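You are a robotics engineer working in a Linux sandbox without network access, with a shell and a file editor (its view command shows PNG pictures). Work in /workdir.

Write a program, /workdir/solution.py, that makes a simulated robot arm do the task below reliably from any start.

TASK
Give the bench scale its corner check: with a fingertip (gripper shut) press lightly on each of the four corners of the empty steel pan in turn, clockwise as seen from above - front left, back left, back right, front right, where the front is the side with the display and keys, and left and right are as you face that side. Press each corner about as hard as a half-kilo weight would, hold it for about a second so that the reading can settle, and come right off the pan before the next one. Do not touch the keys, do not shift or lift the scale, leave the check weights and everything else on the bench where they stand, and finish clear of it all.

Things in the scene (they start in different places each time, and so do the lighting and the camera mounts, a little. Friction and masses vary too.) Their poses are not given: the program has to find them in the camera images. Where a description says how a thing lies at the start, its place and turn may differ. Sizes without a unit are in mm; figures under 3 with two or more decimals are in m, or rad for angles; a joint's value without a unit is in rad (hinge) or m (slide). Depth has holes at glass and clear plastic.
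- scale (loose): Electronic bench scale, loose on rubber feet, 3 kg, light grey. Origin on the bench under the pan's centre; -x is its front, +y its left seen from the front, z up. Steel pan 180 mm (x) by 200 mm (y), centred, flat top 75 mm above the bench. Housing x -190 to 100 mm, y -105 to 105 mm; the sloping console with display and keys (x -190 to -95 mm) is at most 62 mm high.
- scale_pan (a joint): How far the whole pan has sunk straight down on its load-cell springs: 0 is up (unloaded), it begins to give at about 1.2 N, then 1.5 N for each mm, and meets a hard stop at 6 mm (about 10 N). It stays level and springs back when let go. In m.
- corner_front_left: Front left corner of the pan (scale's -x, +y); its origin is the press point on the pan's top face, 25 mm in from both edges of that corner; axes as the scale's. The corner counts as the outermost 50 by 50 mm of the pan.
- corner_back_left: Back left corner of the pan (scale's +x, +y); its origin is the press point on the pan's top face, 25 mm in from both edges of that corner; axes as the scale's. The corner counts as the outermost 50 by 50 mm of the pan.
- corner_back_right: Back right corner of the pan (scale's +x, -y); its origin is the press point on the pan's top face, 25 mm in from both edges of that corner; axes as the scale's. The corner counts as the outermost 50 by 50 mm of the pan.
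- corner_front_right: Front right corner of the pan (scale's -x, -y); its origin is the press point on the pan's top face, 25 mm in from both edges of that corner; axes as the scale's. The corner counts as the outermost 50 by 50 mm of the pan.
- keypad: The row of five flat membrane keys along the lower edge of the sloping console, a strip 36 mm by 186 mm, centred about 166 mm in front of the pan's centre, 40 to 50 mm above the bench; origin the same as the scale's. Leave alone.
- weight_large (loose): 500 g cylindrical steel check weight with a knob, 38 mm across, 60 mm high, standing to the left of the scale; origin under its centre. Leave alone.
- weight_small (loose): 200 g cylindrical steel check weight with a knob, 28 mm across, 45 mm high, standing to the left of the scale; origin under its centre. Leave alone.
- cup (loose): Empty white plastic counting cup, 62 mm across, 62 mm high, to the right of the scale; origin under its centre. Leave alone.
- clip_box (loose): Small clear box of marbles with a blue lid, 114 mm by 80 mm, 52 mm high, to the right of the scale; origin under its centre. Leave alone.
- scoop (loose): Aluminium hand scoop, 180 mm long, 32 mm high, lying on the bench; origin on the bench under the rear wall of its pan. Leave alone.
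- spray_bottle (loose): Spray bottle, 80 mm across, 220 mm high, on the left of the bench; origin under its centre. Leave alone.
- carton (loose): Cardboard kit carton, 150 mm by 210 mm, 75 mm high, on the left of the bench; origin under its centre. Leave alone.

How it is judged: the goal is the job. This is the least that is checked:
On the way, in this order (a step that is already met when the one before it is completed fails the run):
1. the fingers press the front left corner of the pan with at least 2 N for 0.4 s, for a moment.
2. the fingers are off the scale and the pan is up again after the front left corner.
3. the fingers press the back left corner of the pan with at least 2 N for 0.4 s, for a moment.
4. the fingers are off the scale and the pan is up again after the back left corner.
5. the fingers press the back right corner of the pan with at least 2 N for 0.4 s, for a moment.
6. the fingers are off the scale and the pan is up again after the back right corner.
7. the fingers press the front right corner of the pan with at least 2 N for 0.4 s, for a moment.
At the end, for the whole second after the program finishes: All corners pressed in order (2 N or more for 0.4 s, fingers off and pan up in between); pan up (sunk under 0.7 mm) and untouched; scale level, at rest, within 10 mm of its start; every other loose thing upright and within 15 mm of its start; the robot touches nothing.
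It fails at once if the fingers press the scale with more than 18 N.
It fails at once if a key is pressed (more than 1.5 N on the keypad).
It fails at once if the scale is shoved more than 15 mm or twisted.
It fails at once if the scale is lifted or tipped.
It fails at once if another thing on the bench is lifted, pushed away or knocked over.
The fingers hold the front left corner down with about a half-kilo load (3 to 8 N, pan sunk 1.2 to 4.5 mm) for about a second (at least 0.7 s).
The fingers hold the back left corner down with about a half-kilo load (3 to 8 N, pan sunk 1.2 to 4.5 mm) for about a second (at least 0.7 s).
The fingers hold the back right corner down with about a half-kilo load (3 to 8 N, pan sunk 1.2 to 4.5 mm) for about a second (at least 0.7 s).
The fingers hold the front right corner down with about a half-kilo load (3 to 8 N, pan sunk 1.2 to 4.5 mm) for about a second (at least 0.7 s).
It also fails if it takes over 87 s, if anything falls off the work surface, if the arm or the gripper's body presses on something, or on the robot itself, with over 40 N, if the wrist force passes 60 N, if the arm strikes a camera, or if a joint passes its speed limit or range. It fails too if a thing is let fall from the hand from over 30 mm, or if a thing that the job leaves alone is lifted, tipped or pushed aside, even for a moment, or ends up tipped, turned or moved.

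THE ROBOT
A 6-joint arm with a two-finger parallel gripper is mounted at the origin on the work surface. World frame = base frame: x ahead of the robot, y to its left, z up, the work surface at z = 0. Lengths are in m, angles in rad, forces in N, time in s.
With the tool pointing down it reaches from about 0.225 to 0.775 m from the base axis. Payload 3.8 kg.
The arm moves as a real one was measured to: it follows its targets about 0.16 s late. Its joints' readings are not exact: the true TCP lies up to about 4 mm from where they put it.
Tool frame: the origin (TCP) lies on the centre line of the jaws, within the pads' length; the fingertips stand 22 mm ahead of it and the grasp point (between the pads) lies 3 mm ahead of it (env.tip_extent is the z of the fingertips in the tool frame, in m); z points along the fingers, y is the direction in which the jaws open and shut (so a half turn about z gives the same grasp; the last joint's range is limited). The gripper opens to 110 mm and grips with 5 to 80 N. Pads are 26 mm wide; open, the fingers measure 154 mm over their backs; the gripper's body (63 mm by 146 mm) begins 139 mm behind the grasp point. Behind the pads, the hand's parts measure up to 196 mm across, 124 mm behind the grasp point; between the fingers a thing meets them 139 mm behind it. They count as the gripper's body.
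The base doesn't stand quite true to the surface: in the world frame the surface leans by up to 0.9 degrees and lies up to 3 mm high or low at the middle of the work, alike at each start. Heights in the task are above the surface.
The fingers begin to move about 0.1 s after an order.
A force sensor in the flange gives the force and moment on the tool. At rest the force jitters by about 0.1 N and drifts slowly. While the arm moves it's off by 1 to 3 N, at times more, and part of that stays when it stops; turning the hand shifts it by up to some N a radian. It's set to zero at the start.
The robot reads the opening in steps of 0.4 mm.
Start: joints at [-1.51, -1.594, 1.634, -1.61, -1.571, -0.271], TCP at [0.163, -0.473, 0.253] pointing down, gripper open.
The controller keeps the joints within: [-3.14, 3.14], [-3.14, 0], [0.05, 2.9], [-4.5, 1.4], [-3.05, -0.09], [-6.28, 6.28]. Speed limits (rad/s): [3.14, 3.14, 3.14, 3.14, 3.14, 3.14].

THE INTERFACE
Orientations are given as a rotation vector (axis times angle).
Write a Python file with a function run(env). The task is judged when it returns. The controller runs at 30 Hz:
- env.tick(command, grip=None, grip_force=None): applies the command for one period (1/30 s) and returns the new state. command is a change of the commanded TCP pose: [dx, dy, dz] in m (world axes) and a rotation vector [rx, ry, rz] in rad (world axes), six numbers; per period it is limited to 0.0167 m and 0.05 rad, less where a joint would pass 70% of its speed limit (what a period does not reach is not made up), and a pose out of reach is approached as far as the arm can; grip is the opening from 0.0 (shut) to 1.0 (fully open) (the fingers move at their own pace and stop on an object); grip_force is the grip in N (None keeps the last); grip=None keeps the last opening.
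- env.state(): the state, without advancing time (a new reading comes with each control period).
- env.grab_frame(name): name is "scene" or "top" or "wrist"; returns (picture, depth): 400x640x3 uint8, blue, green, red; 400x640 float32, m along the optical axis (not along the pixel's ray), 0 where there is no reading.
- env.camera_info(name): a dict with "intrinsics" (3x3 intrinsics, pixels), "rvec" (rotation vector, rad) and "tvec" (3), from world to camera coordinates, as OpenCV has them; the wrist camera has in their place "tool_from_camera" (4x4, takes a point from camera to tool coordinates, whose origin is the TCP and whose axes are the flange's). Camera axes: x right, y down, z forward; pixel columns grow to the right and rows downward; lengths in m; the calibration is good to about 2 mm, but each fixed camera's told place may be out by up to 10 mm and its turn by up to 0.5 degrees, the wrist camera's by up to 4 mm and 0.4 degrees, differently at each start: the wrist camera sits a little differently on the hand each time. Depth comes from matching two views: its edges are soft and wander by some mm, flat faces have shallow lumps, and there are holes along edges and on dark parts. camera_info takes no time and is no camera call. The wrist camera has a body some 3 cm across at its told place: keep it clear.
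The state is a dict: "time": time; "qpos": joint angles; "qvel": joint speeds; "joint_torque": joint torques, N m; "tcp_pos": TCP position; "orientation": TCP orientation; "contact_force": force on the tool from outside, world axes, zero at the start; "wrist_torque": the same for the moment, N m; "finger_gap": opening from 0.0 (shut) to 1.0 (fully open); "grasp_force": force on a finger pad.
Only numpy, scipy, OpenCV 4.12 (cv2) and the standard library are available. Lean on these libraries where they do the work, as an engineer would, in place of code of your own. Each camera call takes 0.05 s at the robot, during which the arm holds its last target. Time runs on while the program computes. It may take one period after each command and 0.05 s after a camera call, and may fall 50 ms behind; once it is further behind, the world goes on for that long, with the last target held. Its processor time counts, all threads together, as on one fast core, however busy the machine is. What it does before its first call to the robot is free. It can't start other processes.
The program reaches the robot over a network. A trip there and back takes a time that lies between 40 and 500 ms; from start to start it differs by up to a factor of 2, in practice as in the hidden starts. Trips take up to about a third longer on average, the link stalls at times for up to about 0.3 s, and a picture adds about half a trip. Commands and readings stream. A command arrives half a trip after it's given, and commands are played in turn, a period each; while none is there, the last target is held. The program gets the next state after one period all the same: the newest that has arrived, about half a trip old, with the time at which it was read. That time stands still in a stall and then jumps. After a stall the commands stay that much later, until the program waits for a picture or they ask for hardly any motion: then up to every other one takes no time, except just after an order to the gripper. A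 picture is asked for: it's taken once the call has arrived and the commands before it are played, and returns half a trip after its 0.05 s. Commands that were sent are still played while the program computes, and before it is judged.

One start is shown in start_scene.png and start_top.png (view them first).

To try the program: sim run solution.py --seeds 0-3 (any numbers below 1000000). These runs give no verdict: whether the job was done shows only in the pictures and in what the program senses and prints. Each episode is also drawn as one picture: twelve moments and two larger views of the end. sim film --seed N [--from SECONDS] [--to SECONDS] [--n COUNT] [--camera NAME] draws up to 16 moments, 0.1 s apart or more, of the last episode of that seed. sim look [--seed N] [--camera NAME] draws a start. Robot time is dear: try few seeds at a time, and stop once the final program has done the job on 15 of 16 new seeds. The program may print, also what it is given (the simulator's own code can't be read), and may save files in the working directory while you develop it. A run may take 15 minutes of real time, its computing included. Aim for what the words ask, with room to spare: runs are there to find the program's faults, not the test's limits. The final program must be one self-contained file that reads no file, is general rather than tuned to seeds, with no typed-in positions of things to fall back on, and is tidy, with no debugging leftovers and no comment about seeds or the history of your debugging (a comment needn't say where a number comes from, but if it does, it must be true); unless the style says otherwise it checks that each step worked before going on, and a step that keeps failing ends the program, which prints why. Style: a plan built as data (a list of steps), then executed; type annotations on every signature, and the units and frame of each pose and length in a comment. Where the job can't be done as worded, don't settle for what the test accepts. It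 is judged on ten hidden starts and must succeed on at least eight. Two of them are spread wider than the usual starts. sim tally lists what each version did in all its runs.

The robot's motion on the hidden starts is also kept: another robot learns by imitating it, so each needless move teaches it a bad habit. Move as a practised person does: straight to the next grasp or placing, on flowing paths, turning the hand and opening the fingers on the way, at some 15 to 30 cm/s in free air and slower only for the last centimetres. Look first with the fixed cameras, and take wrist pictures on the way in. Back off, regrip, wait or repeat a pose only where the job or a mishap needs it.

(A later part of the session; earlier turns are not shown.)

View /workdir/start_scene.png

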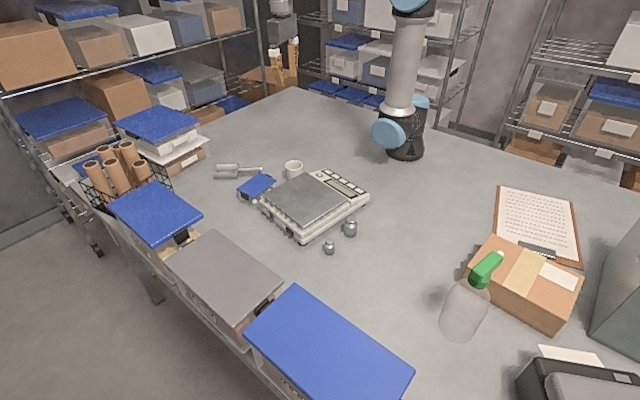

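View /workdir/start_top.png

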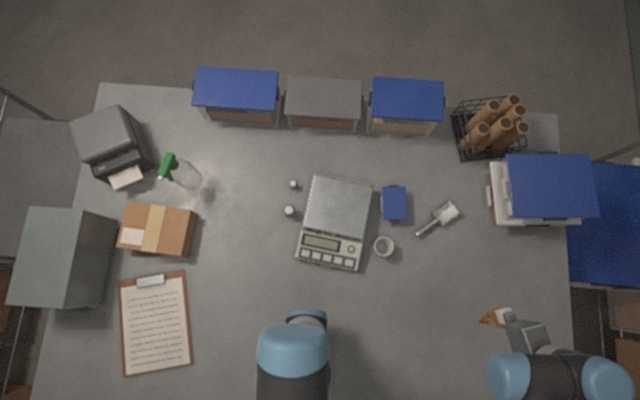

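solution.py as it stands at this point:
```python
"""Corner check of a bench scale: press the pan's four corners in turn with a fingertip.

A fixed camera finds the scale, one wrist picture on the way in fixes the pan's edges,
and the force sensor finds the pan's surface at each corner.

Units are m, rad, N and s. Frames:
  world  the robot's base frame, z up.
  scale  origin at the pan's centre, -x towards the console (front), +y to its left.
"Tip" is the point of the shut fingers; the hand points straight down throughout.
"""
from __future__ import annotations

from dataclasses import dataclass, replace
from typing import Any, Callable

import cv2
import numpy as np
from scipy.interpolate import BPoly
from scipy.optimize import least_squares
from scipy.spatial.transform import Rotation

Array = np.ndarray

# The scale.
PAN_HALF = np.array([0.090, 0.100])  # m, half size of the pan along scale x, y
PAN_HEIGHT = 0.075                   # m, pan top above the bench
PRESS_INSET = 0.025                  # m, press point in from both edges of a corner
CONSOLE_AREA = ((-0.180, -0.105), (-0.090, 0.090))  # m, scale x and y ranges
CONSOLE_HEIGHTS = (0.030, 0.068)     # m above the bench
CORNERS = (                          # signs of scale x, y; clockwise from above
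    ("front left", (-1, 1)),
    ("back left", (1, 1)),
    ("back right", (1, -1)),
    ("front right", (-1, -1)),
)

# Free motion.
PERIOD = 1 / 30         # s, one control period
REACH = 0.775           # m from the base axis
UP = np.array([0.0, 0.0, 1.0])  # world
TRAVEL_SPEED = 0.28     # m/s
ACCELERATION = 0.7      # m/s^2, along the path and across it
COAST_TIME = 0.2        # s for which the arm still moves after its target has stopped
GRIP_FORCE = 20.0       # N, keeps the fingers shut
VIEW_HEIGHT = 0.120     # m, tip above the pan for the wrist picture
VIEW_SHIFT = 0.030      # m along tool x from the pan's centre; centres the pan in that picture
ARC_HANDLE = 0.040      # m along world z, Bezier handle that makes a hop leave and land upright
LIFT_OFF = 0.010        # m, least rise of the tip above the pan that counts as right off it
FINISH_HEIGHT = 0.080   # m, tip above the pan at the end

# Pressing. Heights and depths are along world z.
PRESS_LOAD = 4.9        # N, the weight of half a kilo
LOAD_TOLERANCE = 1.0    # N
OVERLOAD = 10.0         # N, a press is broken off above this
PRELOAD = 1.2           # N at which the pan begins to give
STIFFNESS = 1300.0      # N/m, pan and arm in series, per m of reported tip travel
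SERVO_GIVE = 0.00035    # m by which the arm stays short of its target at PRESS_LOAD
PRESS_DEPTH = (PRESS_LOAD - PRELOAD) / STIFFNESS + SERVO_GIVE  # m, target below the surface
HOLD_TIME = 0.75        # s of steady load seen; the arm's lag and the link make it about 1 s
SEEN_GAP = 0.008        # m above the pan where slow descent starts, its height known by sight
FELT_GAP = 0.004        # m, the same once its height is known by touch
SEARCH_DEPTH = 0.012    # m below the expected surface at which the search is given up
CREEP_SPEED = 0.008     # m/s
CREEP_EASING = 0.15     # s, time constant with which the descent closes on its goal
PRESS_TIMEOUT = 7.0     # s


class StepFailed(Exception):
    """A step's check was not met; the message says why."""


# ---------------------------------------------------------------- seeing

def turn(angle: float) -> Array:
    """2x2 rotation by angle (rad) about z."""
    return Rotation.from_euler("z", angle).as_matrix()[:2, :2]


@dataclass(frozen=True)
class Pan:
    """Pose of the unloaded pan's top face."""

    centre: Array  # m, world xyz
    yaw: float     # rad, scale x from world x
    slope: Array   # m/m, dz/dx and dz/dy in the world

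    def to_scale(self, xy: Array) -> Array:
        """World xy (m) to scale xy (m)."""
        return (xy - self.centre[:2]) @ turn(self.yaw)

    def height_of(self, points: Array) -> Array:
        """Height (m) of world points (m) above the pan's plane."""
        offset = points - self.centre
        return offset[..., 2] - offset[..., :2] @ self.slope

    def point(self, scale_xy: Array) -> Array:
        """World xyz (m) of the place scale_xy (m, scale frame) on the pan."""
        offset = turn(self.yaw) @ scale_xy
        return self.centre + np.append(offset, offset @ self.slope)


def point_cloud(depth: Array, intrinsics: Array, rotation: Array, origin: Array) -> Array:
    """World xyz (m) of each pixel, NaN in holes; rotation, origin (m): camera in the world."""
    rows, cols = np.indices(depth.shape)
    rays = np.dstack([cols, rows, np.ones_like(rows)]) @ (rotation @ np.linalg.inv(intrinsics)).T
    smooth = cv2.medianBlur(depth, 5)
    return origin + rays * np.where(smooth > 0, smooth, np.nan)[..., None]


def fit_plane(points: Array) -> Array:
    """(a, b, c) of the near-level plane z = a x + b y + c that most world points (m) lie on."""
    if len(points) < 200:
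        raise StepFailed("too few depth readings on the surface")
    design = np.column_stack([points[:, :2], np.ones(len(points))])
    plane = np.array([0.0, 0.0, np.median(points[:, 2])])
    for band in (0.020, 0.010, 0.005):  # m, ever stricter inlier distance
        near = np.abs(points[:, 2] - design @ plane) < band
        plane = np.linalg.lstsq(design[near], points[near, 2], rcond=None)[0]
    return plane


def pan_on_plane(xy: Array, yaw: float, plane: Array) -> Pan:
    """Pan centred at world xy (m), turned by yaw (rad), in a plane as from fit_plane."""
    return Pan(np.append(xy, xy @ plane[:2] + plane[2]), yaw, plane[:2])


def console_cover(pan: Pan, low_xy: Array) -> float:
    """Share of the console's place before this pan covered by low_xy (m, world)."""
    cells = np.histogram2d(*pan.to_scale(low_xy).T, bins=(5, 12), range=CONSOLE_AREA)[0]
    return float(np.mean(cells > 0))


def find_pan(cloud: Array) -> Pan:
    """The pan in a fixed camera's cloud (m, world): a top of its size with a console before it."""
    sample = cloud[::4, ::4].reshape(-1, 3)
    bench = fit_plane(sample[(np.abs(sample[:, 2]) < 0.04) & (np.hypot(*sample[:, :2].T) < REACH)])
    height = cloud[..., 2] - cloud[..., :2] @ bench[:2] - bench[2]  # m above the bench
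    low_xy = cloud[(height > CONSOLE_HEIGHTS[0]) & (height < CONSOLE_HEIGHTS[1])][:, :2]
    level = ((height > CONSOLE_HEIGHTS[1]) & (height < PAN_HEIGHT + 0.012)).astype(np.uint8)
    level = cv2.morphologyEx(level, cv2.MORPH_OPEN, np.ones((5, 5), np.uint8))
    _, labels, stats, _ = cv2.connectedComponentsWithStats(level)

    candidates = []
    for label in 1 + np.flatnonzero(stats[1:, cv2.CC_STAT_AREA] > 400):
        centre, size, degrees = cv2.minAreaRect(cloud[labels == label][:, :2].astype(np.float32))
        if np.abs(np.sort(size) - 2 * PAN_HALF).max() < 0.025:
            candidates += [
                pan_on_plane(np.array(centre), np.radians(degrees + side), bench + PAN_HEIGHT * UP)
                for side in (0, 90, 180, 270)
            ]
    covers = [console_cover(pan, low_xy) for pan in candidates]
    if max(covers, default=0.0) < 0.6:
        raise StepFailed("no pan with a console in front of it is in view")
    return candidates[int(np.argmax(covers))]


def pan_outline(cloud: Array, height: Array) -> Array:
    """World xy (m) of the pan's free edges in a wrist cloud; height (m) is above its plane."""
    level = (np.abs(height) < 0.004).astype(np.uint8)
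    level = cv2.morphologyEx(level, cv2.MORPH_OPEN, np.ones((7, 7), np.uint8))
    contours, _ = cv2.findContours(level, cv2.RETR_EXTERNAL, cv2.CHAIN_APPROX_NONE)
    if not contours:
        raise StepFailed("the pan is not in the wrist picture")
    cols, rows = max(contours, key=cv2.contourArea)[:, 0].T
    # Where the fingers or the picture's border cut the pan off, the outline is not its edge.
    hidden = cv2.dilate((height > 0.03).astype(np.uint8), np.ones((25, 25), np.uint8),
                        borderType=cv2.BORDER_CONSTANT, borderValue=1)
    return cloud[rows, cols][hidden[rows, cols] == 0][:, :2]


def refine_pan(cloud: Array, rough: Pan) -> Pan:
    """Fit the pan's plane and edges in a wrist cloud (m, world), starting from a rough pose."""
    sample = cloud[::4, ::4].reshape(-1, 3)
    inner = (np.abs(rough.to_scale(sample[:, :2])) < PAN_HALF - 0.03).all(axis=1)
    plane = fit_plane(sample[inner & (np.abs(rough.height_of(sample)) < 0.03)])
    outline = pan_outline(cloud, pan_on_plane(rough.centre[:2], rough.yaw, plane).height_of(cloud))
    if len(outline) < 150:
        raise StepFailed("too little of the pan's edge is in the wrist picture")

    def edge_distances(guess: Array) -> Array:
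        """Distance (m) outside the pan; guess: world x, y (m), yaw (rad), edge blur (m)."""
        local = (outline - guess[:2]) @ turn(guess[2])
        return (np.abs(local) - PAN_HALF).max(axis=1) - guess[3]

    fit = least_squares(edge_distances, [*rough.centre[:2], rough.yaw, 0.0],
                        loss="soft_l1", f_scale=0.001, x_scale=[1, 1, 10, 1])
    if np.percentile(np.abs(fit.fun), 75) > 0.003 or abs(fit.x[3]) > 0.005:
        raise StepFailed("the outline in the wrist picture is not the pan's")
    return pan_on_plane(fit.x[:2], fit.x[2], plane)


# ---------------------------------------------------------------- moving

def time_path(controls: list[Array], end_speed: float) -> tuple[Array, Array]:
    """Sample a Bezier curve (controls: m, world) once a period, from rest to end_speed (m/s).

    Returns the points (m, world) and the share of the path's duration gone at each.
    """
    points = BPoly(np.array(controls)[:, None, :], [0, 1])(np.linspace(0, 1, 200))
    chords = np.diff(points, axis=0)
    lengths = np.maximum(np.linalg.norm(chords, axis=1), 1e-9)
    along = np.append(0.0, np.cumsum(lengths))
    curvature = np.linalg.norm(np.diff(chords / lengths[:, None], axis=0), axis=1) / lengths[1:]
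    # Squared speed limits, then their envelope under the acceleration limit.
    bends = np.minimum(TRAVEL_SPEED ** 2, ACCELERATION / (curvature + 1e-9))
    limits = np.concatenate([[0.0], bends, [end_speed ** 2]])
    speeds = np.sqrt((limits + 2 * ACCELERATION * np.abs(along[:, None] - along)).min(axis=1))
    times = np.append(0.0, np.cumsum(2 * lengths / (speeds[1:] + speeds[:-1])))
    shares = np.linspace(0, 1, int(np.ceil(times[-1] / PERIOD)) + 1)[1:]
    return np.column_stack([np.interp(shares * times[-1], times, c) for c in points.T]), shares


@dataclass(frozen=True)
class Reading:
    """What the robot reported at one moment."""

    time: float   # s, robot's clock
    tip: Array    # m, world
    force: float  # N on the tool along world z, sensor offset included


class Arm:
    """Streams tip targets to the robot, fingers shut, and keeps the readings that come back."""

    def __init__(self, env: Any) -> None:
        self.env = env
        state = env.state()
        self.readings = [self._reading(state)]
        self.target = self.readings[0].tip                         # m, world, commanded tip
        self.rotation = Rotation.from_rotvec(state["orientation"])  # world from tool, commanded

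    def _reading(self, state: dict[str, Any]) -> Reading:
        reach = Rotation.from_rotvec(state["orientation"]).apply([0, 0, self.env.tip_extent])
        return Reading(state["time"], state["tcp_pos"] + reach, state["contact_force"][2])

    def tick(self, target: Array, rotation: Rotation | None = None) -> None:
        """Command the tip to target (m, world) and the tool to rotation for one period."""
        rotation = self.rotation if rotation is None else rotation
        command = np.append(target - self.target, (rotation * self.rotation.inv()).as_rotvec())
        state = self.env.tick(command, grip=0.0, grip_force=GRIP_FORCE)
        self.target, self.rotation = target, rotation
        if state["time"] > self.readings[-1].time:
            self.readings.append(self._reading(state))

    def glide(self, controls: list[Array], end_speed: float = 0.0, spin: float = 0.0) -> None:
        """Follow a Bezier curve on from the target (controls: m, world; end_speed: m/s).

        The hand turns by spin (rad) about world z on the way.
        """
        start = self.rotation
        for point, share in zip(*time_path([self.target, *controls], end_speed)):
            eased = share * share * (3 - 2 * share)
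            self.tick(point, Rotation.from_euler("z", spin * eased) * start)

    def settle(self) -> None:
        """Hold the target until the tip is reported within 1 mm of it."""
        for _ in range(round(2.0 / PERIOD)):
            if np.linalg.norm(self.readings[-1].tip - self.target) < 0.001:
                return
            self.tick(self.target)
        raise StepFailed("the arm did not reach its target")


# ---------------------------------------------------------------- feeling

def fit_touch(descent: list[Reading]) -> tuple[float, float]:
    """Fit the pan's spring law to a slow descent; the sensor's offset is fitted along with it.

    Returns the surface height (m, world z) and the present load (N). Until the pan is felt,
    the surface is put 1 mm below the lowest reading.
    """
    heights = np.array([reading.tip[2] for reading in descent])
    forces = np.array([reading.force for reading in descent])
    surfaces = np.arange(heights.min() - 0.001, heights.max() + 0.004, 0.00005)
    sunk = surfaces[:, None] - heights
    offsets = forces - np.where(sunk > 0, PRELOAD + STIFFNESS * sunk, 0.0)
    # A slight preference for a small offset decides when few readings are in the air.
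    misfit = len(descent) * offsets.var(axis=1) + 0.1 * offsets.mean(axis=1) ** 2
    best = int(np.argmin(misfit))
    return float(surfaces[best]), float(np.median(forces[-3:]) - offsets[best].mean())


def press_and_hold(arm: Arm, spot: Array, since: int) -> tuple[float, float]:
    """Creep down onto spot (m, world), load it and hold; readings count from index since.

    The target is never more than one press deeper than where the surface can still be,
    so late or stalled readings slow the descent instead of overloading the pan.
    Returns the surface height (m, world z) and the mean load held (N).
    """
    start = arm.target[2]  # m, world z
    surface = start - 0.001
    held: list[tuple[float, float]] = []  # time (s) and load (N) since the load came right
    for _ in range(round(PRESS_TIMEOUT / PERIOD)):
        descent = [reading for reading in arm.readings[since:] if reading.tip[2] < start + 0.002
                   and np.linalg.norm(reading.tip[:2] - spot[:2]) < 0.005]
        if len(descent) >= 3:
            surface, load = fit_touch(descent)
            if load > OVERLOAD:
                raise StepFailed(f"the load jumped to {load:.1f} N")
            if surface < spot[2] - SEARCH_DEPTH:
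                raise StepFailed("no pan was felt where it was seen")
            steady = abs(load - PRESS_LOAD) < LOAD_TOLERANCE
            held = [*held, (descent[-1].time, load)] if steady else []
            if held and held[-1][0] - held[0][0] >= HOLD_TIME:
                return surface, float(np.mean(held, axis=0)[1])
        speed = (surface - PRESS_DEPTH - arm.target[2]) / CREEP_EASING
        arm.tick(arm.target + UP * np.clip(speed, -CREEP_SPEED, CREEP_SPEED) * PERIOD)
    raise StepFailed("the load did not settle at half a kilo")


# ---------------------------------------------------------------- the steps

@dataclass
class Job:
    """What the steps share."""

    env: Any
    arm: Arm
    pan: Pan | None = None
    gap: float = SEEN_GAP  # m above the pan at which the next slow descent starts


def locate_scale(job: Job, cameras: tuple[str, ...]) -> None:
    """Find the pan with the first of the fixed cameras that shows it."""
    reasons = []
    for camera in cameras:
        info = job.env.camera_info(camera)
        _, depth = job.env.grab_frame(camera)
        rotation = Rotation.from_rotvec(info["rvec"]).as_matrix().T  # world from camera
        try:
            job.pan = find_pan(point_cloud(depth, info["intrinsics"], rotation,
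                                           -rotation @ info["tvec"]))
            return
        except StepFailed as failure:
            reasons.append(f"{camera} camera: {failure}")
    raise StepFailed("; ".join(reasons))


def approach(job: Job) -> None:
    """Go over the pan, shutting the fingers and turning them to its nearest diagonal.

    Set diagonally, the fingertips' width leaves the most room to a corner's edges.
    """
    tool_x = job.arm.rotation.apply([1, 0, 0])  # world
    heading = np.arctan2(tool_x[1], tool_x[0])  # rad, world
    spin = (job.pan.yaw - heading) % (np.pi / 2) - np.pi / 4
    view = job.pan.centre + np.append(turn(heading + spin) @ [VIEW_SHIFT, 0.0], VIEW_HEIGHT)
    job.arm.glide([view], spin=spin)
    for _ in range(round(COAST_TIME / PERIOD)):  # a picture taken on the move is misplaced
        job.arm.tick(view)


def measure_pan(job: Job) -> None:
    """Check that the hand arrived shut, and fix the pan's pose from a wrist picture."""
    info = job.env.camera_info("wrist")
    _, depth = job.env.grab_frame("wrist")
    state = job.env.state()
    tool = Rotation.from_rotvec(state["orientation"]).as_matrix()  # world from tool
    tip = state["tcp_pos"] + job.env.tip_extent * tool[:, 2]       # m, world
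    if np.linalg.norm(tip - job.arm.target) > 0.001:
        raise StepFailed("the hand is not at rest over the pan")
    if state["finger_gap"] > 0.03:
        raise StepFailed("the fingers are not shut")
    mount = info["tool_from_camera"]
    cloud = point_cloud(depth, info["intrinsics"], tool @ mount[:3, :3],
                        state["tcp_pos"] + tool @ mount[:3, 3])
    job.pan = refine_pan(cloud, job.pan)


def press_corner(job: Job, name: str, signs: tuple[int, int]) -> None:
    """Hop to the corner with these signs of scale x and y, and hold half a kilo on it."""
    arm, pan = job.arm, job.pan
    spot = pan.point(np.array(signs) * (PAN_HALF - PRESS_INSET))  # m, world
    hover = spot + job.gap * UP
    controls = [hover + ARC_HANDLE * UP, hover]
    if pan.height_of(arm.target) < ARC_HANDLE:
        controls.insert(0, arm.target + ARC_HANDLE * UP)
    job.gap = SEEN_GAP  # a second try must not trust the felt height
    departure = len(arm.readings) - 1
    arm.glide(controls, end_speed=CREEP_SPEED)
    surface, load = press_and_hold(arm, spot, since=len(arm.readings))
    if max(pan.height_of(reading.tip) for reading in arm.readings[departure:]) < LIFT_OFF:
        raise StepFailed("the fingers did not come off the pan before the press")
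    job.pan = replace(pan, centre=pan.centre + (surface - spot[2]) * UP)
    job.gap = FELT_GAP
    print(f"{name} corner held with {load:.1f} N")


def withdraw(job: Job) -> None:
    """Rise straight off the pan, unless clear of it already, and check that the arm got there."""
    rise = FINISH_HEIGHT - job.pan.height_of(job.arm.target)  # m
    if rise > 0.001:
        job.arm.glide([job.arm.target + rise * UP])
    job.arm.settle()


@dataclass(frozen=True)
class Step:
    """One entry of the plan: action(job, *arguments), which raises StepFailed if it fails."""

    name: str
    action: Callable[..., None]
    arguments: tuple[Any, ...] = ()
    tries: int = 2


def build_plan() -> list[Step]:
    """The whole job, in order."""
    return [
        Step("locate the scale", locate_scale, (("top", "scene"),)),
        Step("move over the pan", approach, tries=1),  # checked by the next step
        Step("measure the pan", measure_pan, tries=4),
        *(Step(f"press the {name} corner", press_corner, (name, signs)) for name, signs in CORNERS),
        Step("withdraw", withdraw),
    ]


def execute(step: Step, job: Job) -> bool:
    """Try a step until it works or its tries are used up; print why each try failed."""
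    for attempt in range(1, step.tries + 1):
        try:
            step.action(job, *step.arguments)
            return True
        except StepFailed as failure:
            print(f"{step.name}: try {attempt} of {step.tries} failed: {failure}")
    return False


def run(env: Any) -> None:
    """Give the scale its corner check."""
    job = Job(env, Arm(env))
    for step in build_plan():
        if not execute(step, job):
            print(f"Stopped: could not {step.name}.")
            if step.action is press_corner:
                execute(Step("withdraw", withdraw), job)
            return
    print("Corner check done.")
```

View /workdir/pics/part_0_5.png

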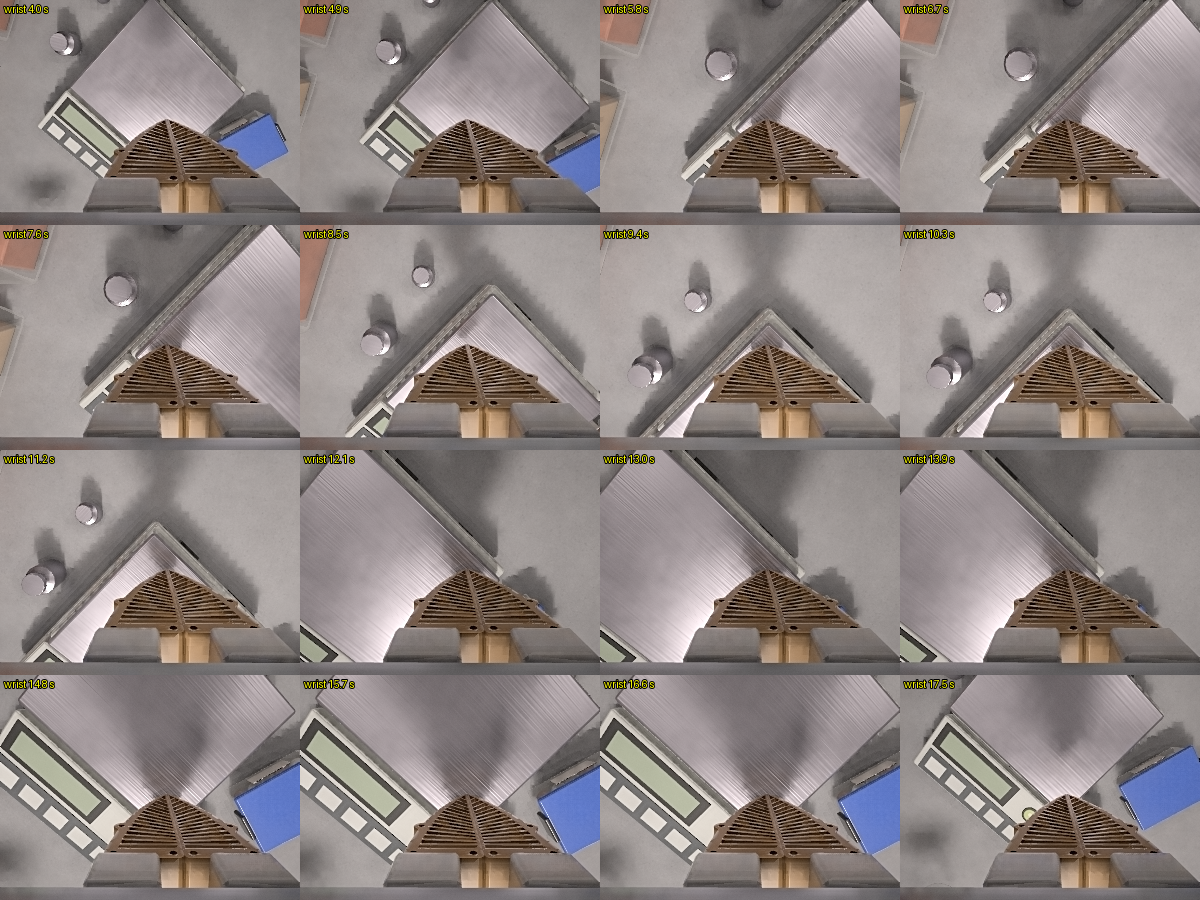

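```bash
cd /workdir; sed -i 's/^PRESS_TIMEOUT = 7.0 /PRESS_TIMEOUT = 9.0 /' solution.py; cat > mock.py <<'E'
from solution import *
import io,contextlib
class Env:
    tip_extent=.022
    def __init__(s,rng,trip,err,big):
        s.r=rng;s.n=int(trip*15)+1;s.p=np.array([.55,0,.217]);s.c=s.p.copy();s.q=[s.c.copy()]*(s.n+3);s.t=0;s.err=err;s.h=[];s.F=[];s.b=rng.uniform(-2,2);s.d=0;s.stall=0;s.big=big
        s.last=s.mk(0)
    def mk(s,F): return dict(time=s.t,tcp_pos=s.p.copy(),orientation=np.array([np.pi,0,0]),contact_force=np.array([0,0,F+s.b+s.d+s.r.normal()*.2]))
    def state(s): return s.last
    def tick(s,c,**k):
        s.c=s.c+c[:3];s.q.append(s.c.copy());g=s.q.pop(0);s.t+=1/30
        top=.097+s.err+.01*s.p[1]; F=lambda z:0 if z>top else min(1.2+1250*(top-z),6000*(top-z))+max(0,top-z-.007)*1e4
        old=s.p.copy(); s.p=s.p+.4*(g+[0,0,F(s.p[2])*7e-5]-s.p); v=np.linalg.norm(s.p-old)*30
        s.d=s.d*.92+s.r.normal()*min(v/.1,1)*s.big
        s.F.append(F(s.p[2])); s.h.append(s.mk(s.F[-1]))
        if s.stall: s.stall-=1
        else:
            if s.r.random()<.015: s.stall=9
            s.last=s.h[max(0,len(s.h)-1-s.n)]
        return s.last
for trip in(.04,.25,.65):
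  for big in (.3,.8):
    res=[];fails=0
    for i in range(40):
        r=np.random.default_rng(i);e=Env(r,trip,r.uniform(-.007,.006),big);j=Job(e,Arm(e),Pan(np.array([.55,0,.075]),0,np.zeros(2)))
        with contextlib.redirect_stdout(io.StringIO()) as o: ok=all(execute(s,j) for s in build_plan()[3:])
        fails+='failed' in o.getvalue()
        F=np.array(e.F);m=np.r_[0,(F>3)&(F<8),0].astype(int);a=np.flatnonzero(np.diff(m)).reshape(-1,2);d=(a[:,1]-a[:,0])/30
        med=[np.median(F[x:y]) for x,y in a]
        res.append((ok and (d>.7).sum()==4,F.max(),d.min(),d.max(),min(med),max(med),e.t))
    R=np.array(res,float);print(trip,big,'ok',R[:,0].sum(),'retries',fails,'peak %.1f hold %.2f-%.2f load %.1f-%.1f T %.1f'%(R[:,1].max(),R[:,2].min(),R[:,3].max(),R[:,4].min(),R[:,5].max(),R[:,6].max()))
E
python3 mock.py
```

```text
0.04 0.3 ok 40.0 retries 0 peak 5.5 hold 1.07-1.53 load 4.2-5.3 T 14.1
0.04 0.8 ok 37.0 retries 0 peak 7.3 hold 0.47-2.23 load 3.1-7.2 T 14.4
0.25 0.3 ok 40.0 retries 0 peak 5.8 hold 1.30-1.77 load 4.3-5.3 T 15.6
0.25 0.8 ok 37.0 retries 0 peak 6.7 hold 0.43-2.37 load 3.1-6.3 T 16.9
0.65 0.3 ok 40.0 retries 0 peak 6.1 hold 1.70-2.63 load 4.4-5.5 T 20.3
0.65 0.8 ok 38.0 retries 0 peak 6.6 hold 0.90-3.70 load 3.1-6.3 T 21.2
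```

```bash
cd /workdir; python3 - <<'E'
s=open('solution.py').read()
a=s.index("    heights = np.array([reading.tip[2] for reading in descent])"); b=s.index("def press_and_hold")
s=s[:a]+'''    times, heights, forces = np.array([(r.time, r.tip[2], r.force) for r in descent]).T
    weights = np.clip((times - times[0]) / SENSOR_CALMING, 0.2, 1.0) ** 2
    surfaces = np.arange(heights.min() - 0.001, heights.max() + 0.004, 0.00005)
    sunk = surfaces[:, None] - heights
    excess = forces - np.where(sunk > 0, PRELOAD + STIFFNESS * sunk, 0.0)
    offsets = np.average(excess, axis=1, weights=weights)
    # A slight preference for a small offset decides when few readings are in the air.
    misfit = (excess - offsets[:, None]) ** 2 @ weights + 0.05 * offsets ** 2
    best = int(np.argmin(misfit))
    return float(surfaces[best]), float(np.median(forces[-3:]) - offsets[best])


'''+s[b:]
s=s.replace("PRESS_TIMEOUT = 9.0 ","SENSOR_CALMING = 0.7    # s after fast motion during which force readings count for less\nPRESS_TIMEOUT = 9.0 ")
open('solution.py','w').write(s)
E
python3 mock.py
```

```text
0.04 0.3 ok 40.0 retries 0 peak 5.5 hold 1.10-1.53 load 4.5-5.3 T 14.1
0.04 0.8 ok 39.0 retries 0 peak 5.8 hold 0.27-1.77 load 3.2-5.6 T 14.8
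0.25 0.3 ok 40.0 retries 0 peak 5.8 hold 1.30-1.70 load 4.4-5.2 T 15.6
0.25 0.8 ok 40.0 retries 0 peak 5.7 hold 1.27-2.30 load 3.6-5.5 T 16.0
0.65 0.3 ok 40.0 retries 0 peak 6.1 hold 1.70-2.63 load 3.6-5.2 T 20.4
0.65 0.8 ok 40.0 retries 0 peak 6.6 hold 0.90-3.47 load 3.1-5.7 T 20.4
```

```bash
cd /workdir; sim run solution.py --seeds 100-103; sim run solution.py --seeds 104-107
```

```text
seed 100: ran (19.25 s)
  peaks (forces smoothed over 0.04 s; joint_speed as a share of its limit): {'wrist_N': 5.33, 'joint_speed': 0.3}
  printed:
    front left corner held with 4.7 N
    back left corner held with 4.7 N
    back right corner held with 4.7 N
    front right corner held with 4.8 N
    Corner check done.
seed 101: ran (17.93 s)
  peaks (forces smoothed over 0.04 s; joint_speed as a share of its limit): {'wrist_N': 5.34, 'joint_speed': 0.25}
  printed:
    front left corner held with 4.9 N
    back left corner held with 4.6 N
    back right corner held with 4.7 N
    front right corner held with 4.9 N
    Corner check done.
seed 102: ran (18.77 s)
  peaks (forces smoothed over 0.04 s; joint_speed as a share of its limit): {'wrist_N': 5.35, 'joint_speed': 0.25}
  printed:
    front left corner held with 4.7 N
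    back left corner held with 4.7 N
    back right corner held with 4.8 N
    front right corner held with 4.9 N
    Corner check done.
seed 103: ran (19.27 s)
  peaks (forces smoothed over 0.04 s; joint_speed as a share of its limit): {'wrist_N': 5.3, 'joint_speed': 0.28}
  printed:
    front left corner held with 4.7 N
    back left corner held with 4.8 N
    back right corner held with 4.8 N
    front right corner held with 4.8 N
    Corner check done.
seed 100 drawn, picture: /workdir/pics/film_14_100.png
seed 101 drawn, picture: /workdir/pics/film_14_101.png
seed 102 drawn, picture: /workdir/pics/film_14_102.png
seed 103 drawn, picture: /workdir/pics/film_14_103.png
4 run
seed 104: ran (18.57 s)
  peaks (forces smoothed over 0.04 s; joint_speed as a share of its limit): {'wrist_N': 5.23, 'joint_speed': 0.29}
  printed:
    front left corner held with 4.8 N
    back left corner held with 4.5 N
    back right corner held with 4.8 N
    front right corner held with 4.9 N
    Corner check done.
seed 105: ran (18.6 s)
  peaks (forces smoothed over 0.04 s; joint_speed as a share of its limit): {'wrist_N': 5.43, 'joint_speed': 0.25}
  printed:
    front left corner held with 4.6 N
    back left corner held with 4.7 N
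    back right corner held with 4.8 N
    front right corner held with 4.9 N
    Corner check done.
seed 106: ran (19.37 s)
  peaks (forces smoothed over 0.04 s; joint_speed as a share of its limit): {'wrist_N': 5.3, 'joint_speed': 0.29}
  printed:
    front left corner held with 4.8 N
    back left corner held with 4.6 N
    back right corner held with 5.0 N
    front right corner held with 4.9 N
    Corner check done.
seed 107: ran (18.84 s)
  peaks (forces smoothed over 0.04 s; joint_speed as a share of its limit): {'wrist_N': 5.27, 'joint_speed': 0.27}
  printed:
    front left corner held with 4.8 N
    back left corner held with 4.5 N
    back right corner held with 4.7 N
    front right corner held with 4.7 N
    Corner check done.
seed 104 drawn, picture: /workdir/pics/film_18_104.png
seed 105 drawn, picture: /workdir/pics/film_18_105.png
seed 106 drawn, picture: /workdir/pics/film_18_106.png
seed 107 drawn, picture: /workdir/pics/film_18_107.png
4 run
```

```bash
cd /workdir; cat > sheet.py <<'E'
import sys,subprocess,cv2,numpy as np,re
rows=[]
for s in sys.argv[1:]:
    o=subprocess.run(f'sim film --seed {s} --from 5.5 --to 17.5 --n 16 --camera wrist',shell=True,capture_output=True,text=True).stdout
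    im=cv2.imread(re.search(r'/\S+png',o).group()); h,w=im.shape[0]//4,im.shape[1]//4
    T=[im[i//4*h:(i//4+1)*h,i%4*w:(i%4+1)*w] for i in range(16)]
    import glob; f=cv2.imread(sorted(glob.glob(f'pics/film_*_{s}.png'))[-1])
    rows.append(np.hstack([f[:225,:300],f[450:675,900:]]+[T[i] for i in (2,6,10,14)]))
cv2.imwrite('pics/v.png',np.vstack(rows))
E
python3 sheet.py 100 101 102 103 104 105 106 107
```

View /workdir/pics/v.png

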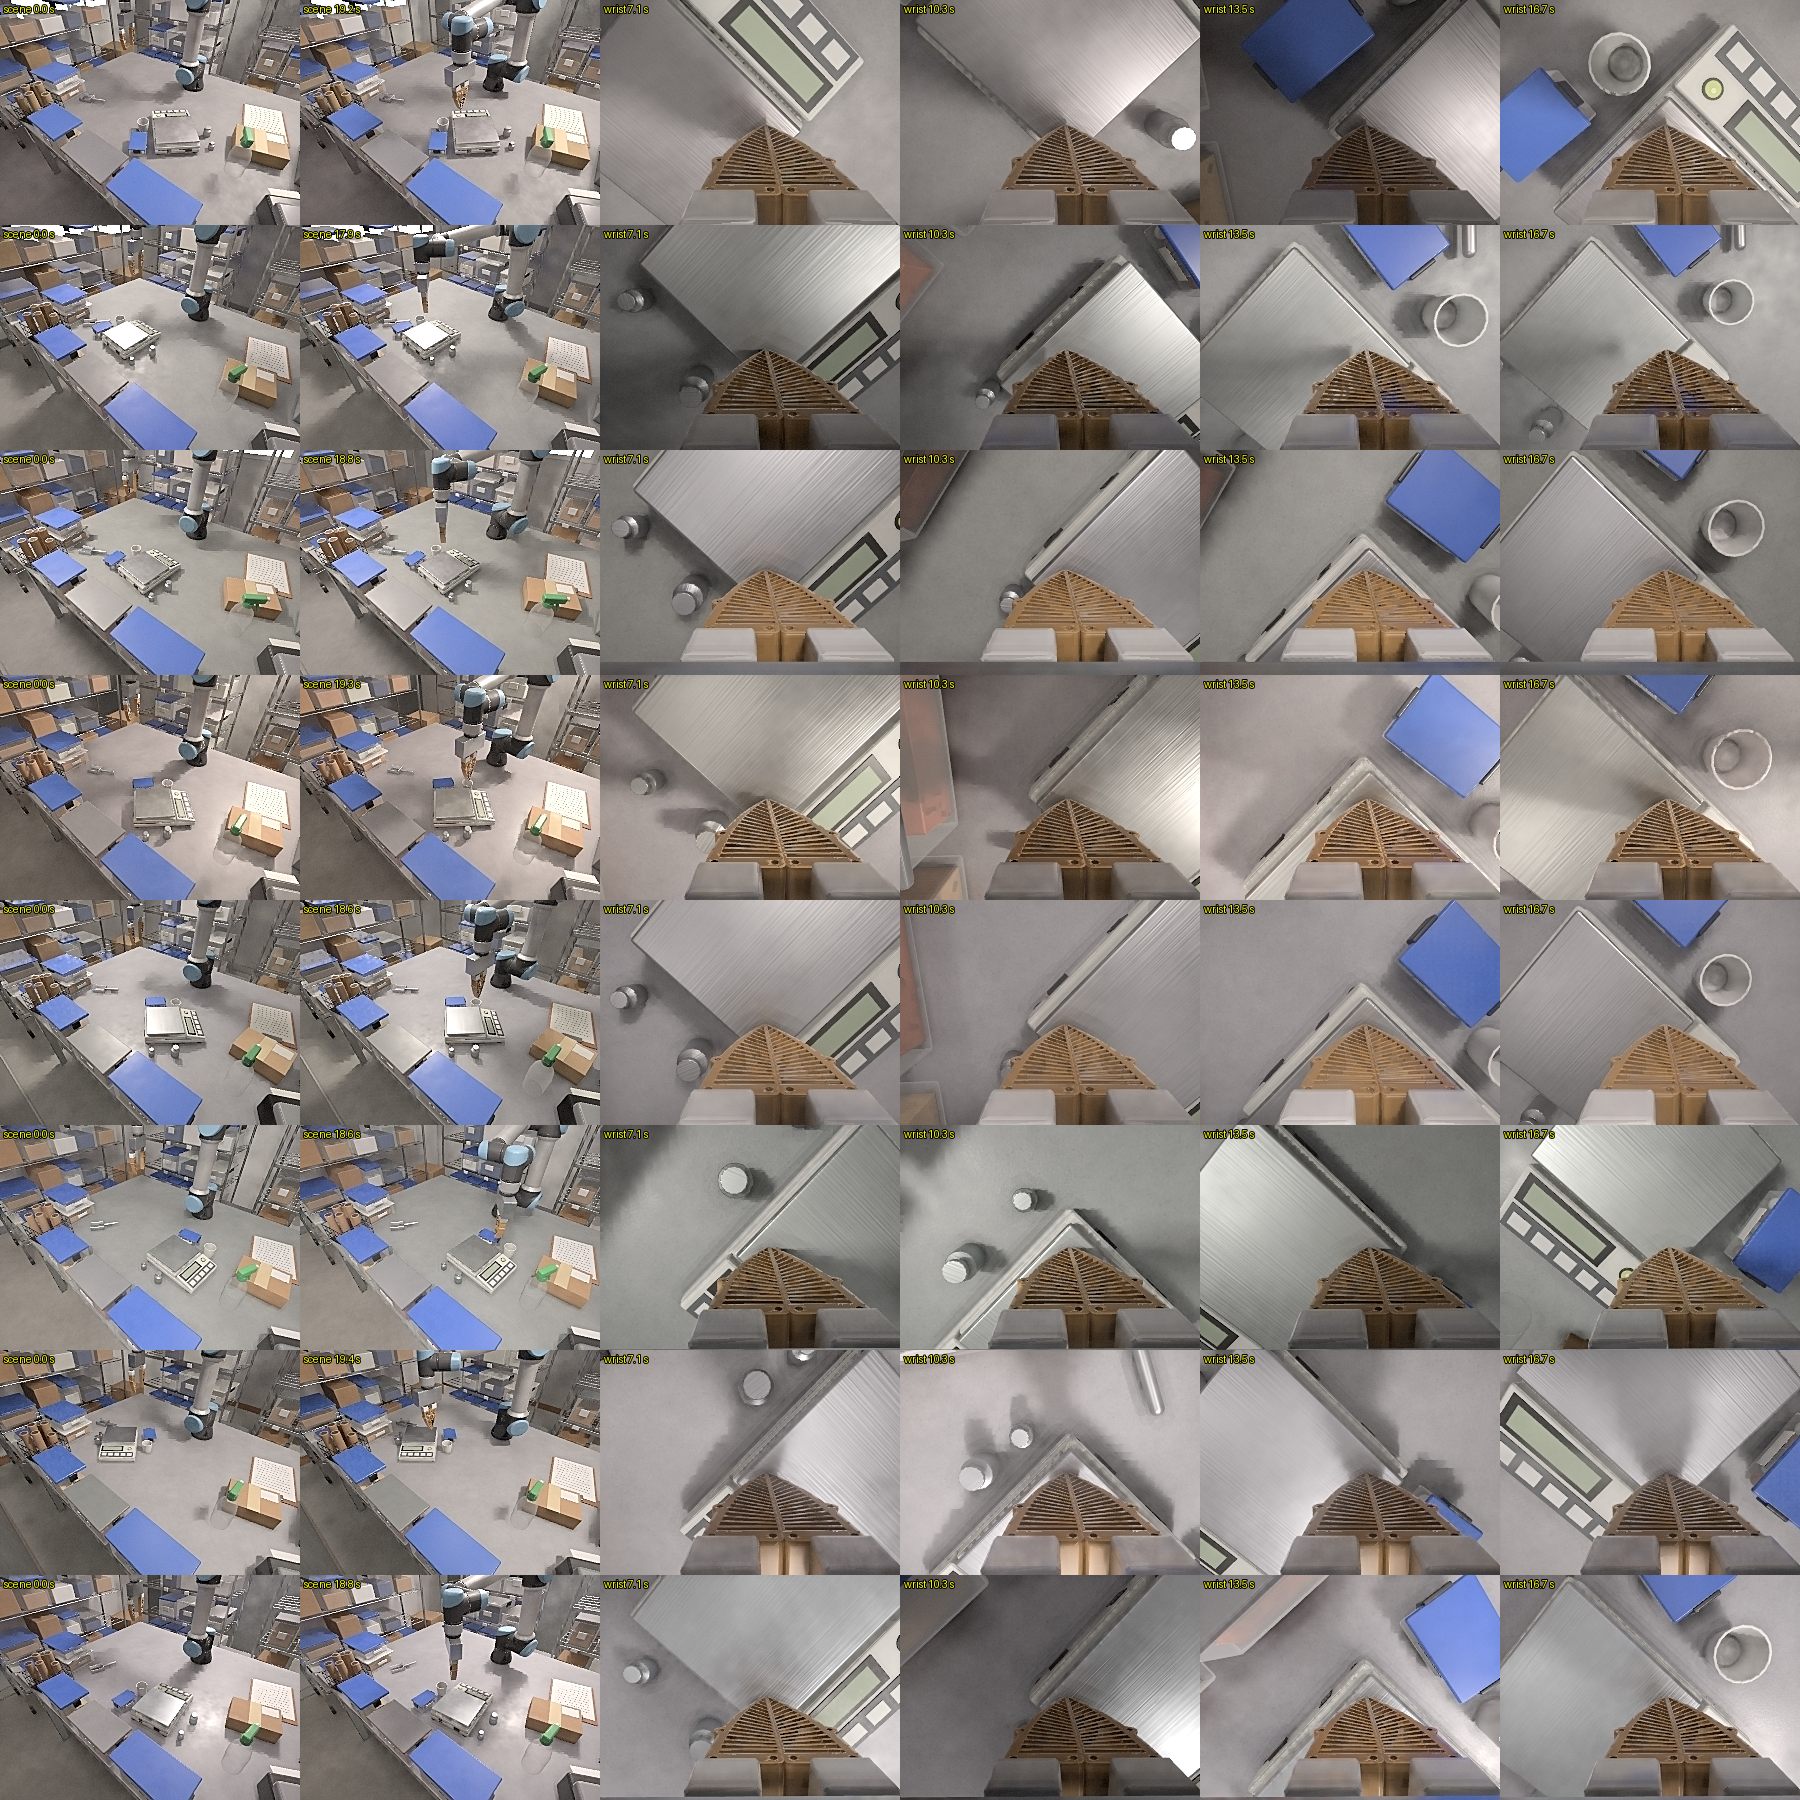

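```bash
cd /workdir; (sim run solution.py --seeds 108-111; sim run solution.py --seeds 112-115) | grep -v drawn; python3 sheet.py 108 109 110 111 112 113 114 115; sim tally
```

View /workdir/pics/v.png

```text
seed 108: ran (17.87 s)
  peaks (forces smoothed over 0.04 s; joint_speed as a share of its limit): {'wrist_N': 5.27, 'joint_speed': 0.23}
  printed:
    front left corner held with 4.6 N
    back left corner held with 4.9 N
    back right corner held with 4.9 N
    front right corner held with 4.7 N
    Corner check done.
seed 109: ran (19.37 s)
  peaks (forces smoothed over 0.04 s; joint_speed as a share of its limit): {'wrist_N': 5.14, 'joint_speed': 0.25}
  printed:
    front left corner held with 5.1 N
    back left corner held with 4.8 N
    back right corner held with 4.7 N
    front right corner held with 4.5 N
    Corner check done.
seed 110: ran (18.69 s)
  peaks (forces smoothed over 0.04 s; joint_speed as a share of its limit): {'wrist_N': 5.29, 'joint_speed': 0.34}
  printed:
    front left corner held with 4.9 N
    back left corner held with 4.8 N
    back right corner held with 4.8 N
    front right corner held with 4.9 N
    Corner check done.
seed 111: ran (18.63 s)
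  peaks (forces smoothed over 0.04 s; joint_speed as a share of its limit): {'wrist_N': 5.3, 'joint_speed': 0.23}
  printed:
    front left corner held with 4.4 N
    back left corner held with 4.7 N
    back right corner held with 4.8 N
    front right corner held with 4.7 N
    Corner check done.
4 run
seed 112: ran (20.21 s)
  peaks (forces smoothed over 0.04 s; joint_speed as a share of its limit): {'wrist_N': 5.39, 'joint_speed': 0.28}
  printed:
    front left corner held with 4.9 N
    back left corner held with 4.7 N
    back right corner held with 4.5 N
    front right corner held with 4.9 N
    Corner check done.
seed 113: ran (19.33 s)
  peaks (forces smoothed over 0.04 s; joint_speed as a share of its limit): {'wrist_N': 5.44, 'joint_speed': 0.26}
  printed:
    front left corner held with 4.8 N
    back left corner held with 4.9 N
    back right corner held with 4.9 N
    front right corner held with 4.9 N
    Corner check done.
seed 114: ran (18.62 s)
  peaks (forces smoothed over 0.04 s; joint_speed as a share of its limit): {'wrist_N': 5.12, 'joint_speed': 0.3}
  printed:
    front left corner held with 4.6 N
    back left corner held with 4.6 N
    back right corner held with 4.8 N
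    front right corner held with 4.7 N
    Corner check done.
seed 115: ran (18.71 s)
  peaks (forces smoothed over 0.04 s; joint_speed as a share of its limit): {'wrist_N': 5.18, 'joint_speed': 0.26}
  printed:
    front left corner held with 4.9 N
    back left corner held with 5.0 N
    back right corner held with 5.0 N
    front right corner held with 4.8 N
    Corner check done.
4 run
version 1, cap.py: 4 runs, on seeds 0-3; peak wrist force 0 N, highest fall 0 mm, largest shift of a thing to be left alone 0 mm
version 2, probe.py: 3 runs, on seeds 0-2; peak wrist force 8 N, highest fall 0 mm, largest shift of a thing to be left alone 0 mm
version 3, dev.py: 3 runs, on seeds 3-5; peak wrist force 6 N, highest fall 0 mm, largest shift of a thing to be left alone 0 mm
version 4, solution.py as it stands: 16 runs, on seeds 100-115; peak wrist force 5 N, highest fall 0 mm, largest shift of a thing to be left alone 0 mm
```

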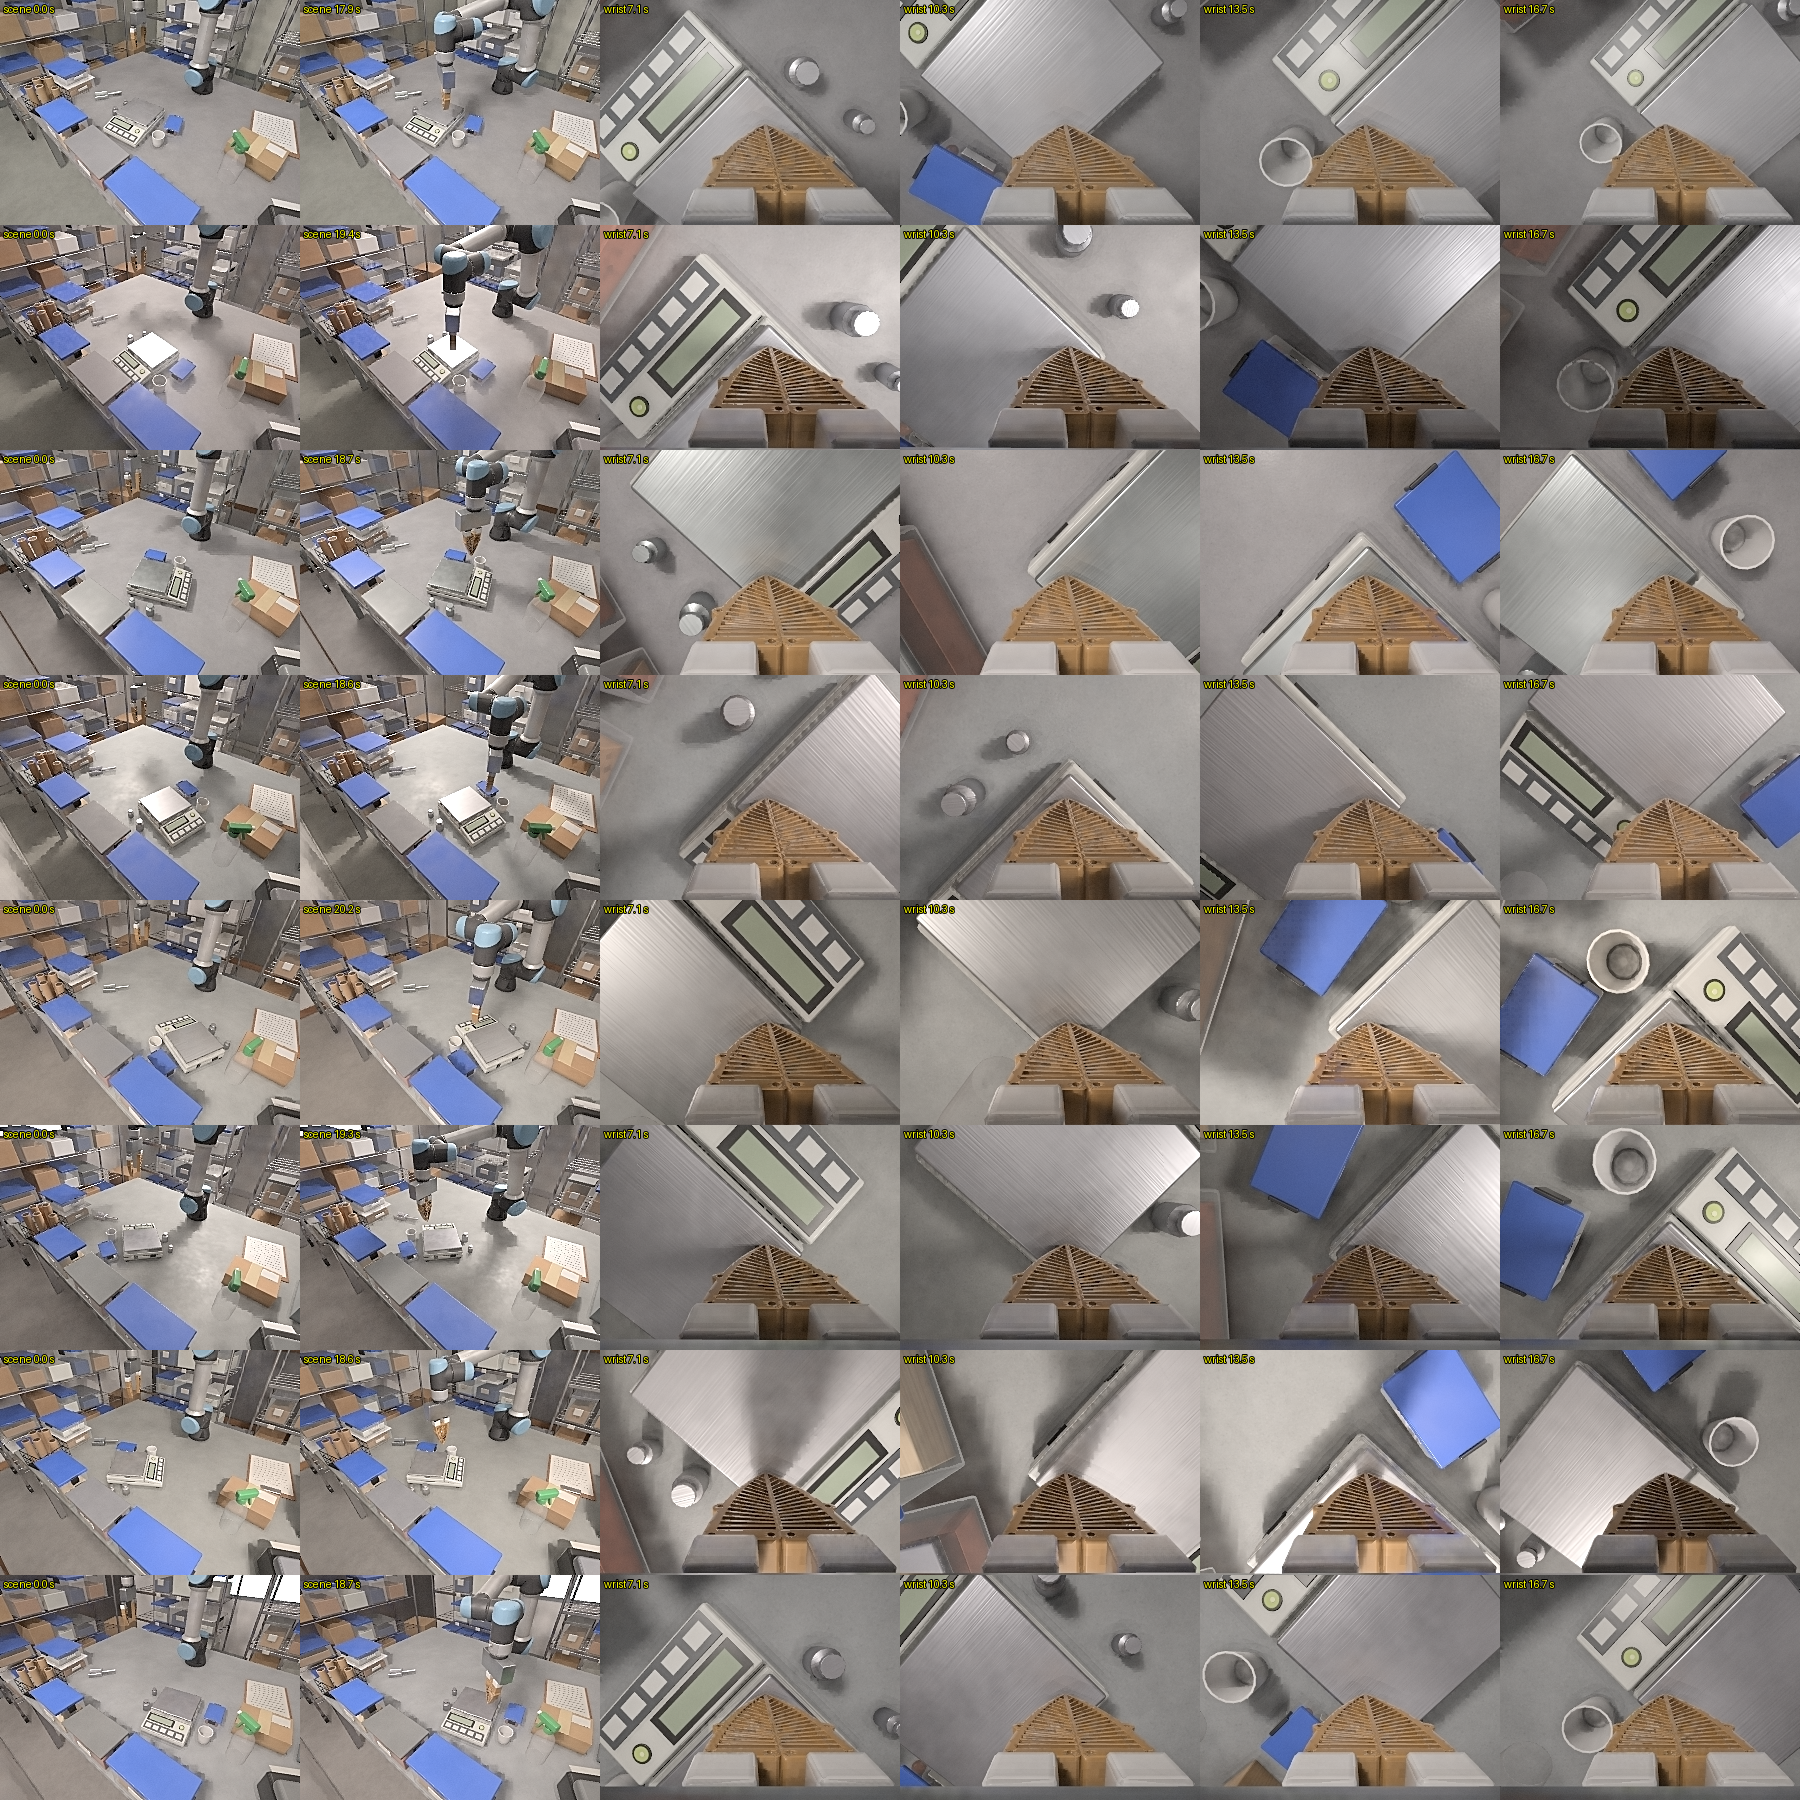

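```bash
cd /workdir; rm -rf cap.py view.py percep.py probe.py plot.py t[1-4].py dev.py harness.txt mock.py sheet.py data __pycache__; ls; sim tally | tail -1
```

```text
pics
solution.py
start_scene.png
start_top.png
version 4, solution.py as it stands: 16 runs, on seeds 100-115; peak wrist force 5 N, highest fall 0 mm, largest shift of a thing to be left alone 0 mm
```

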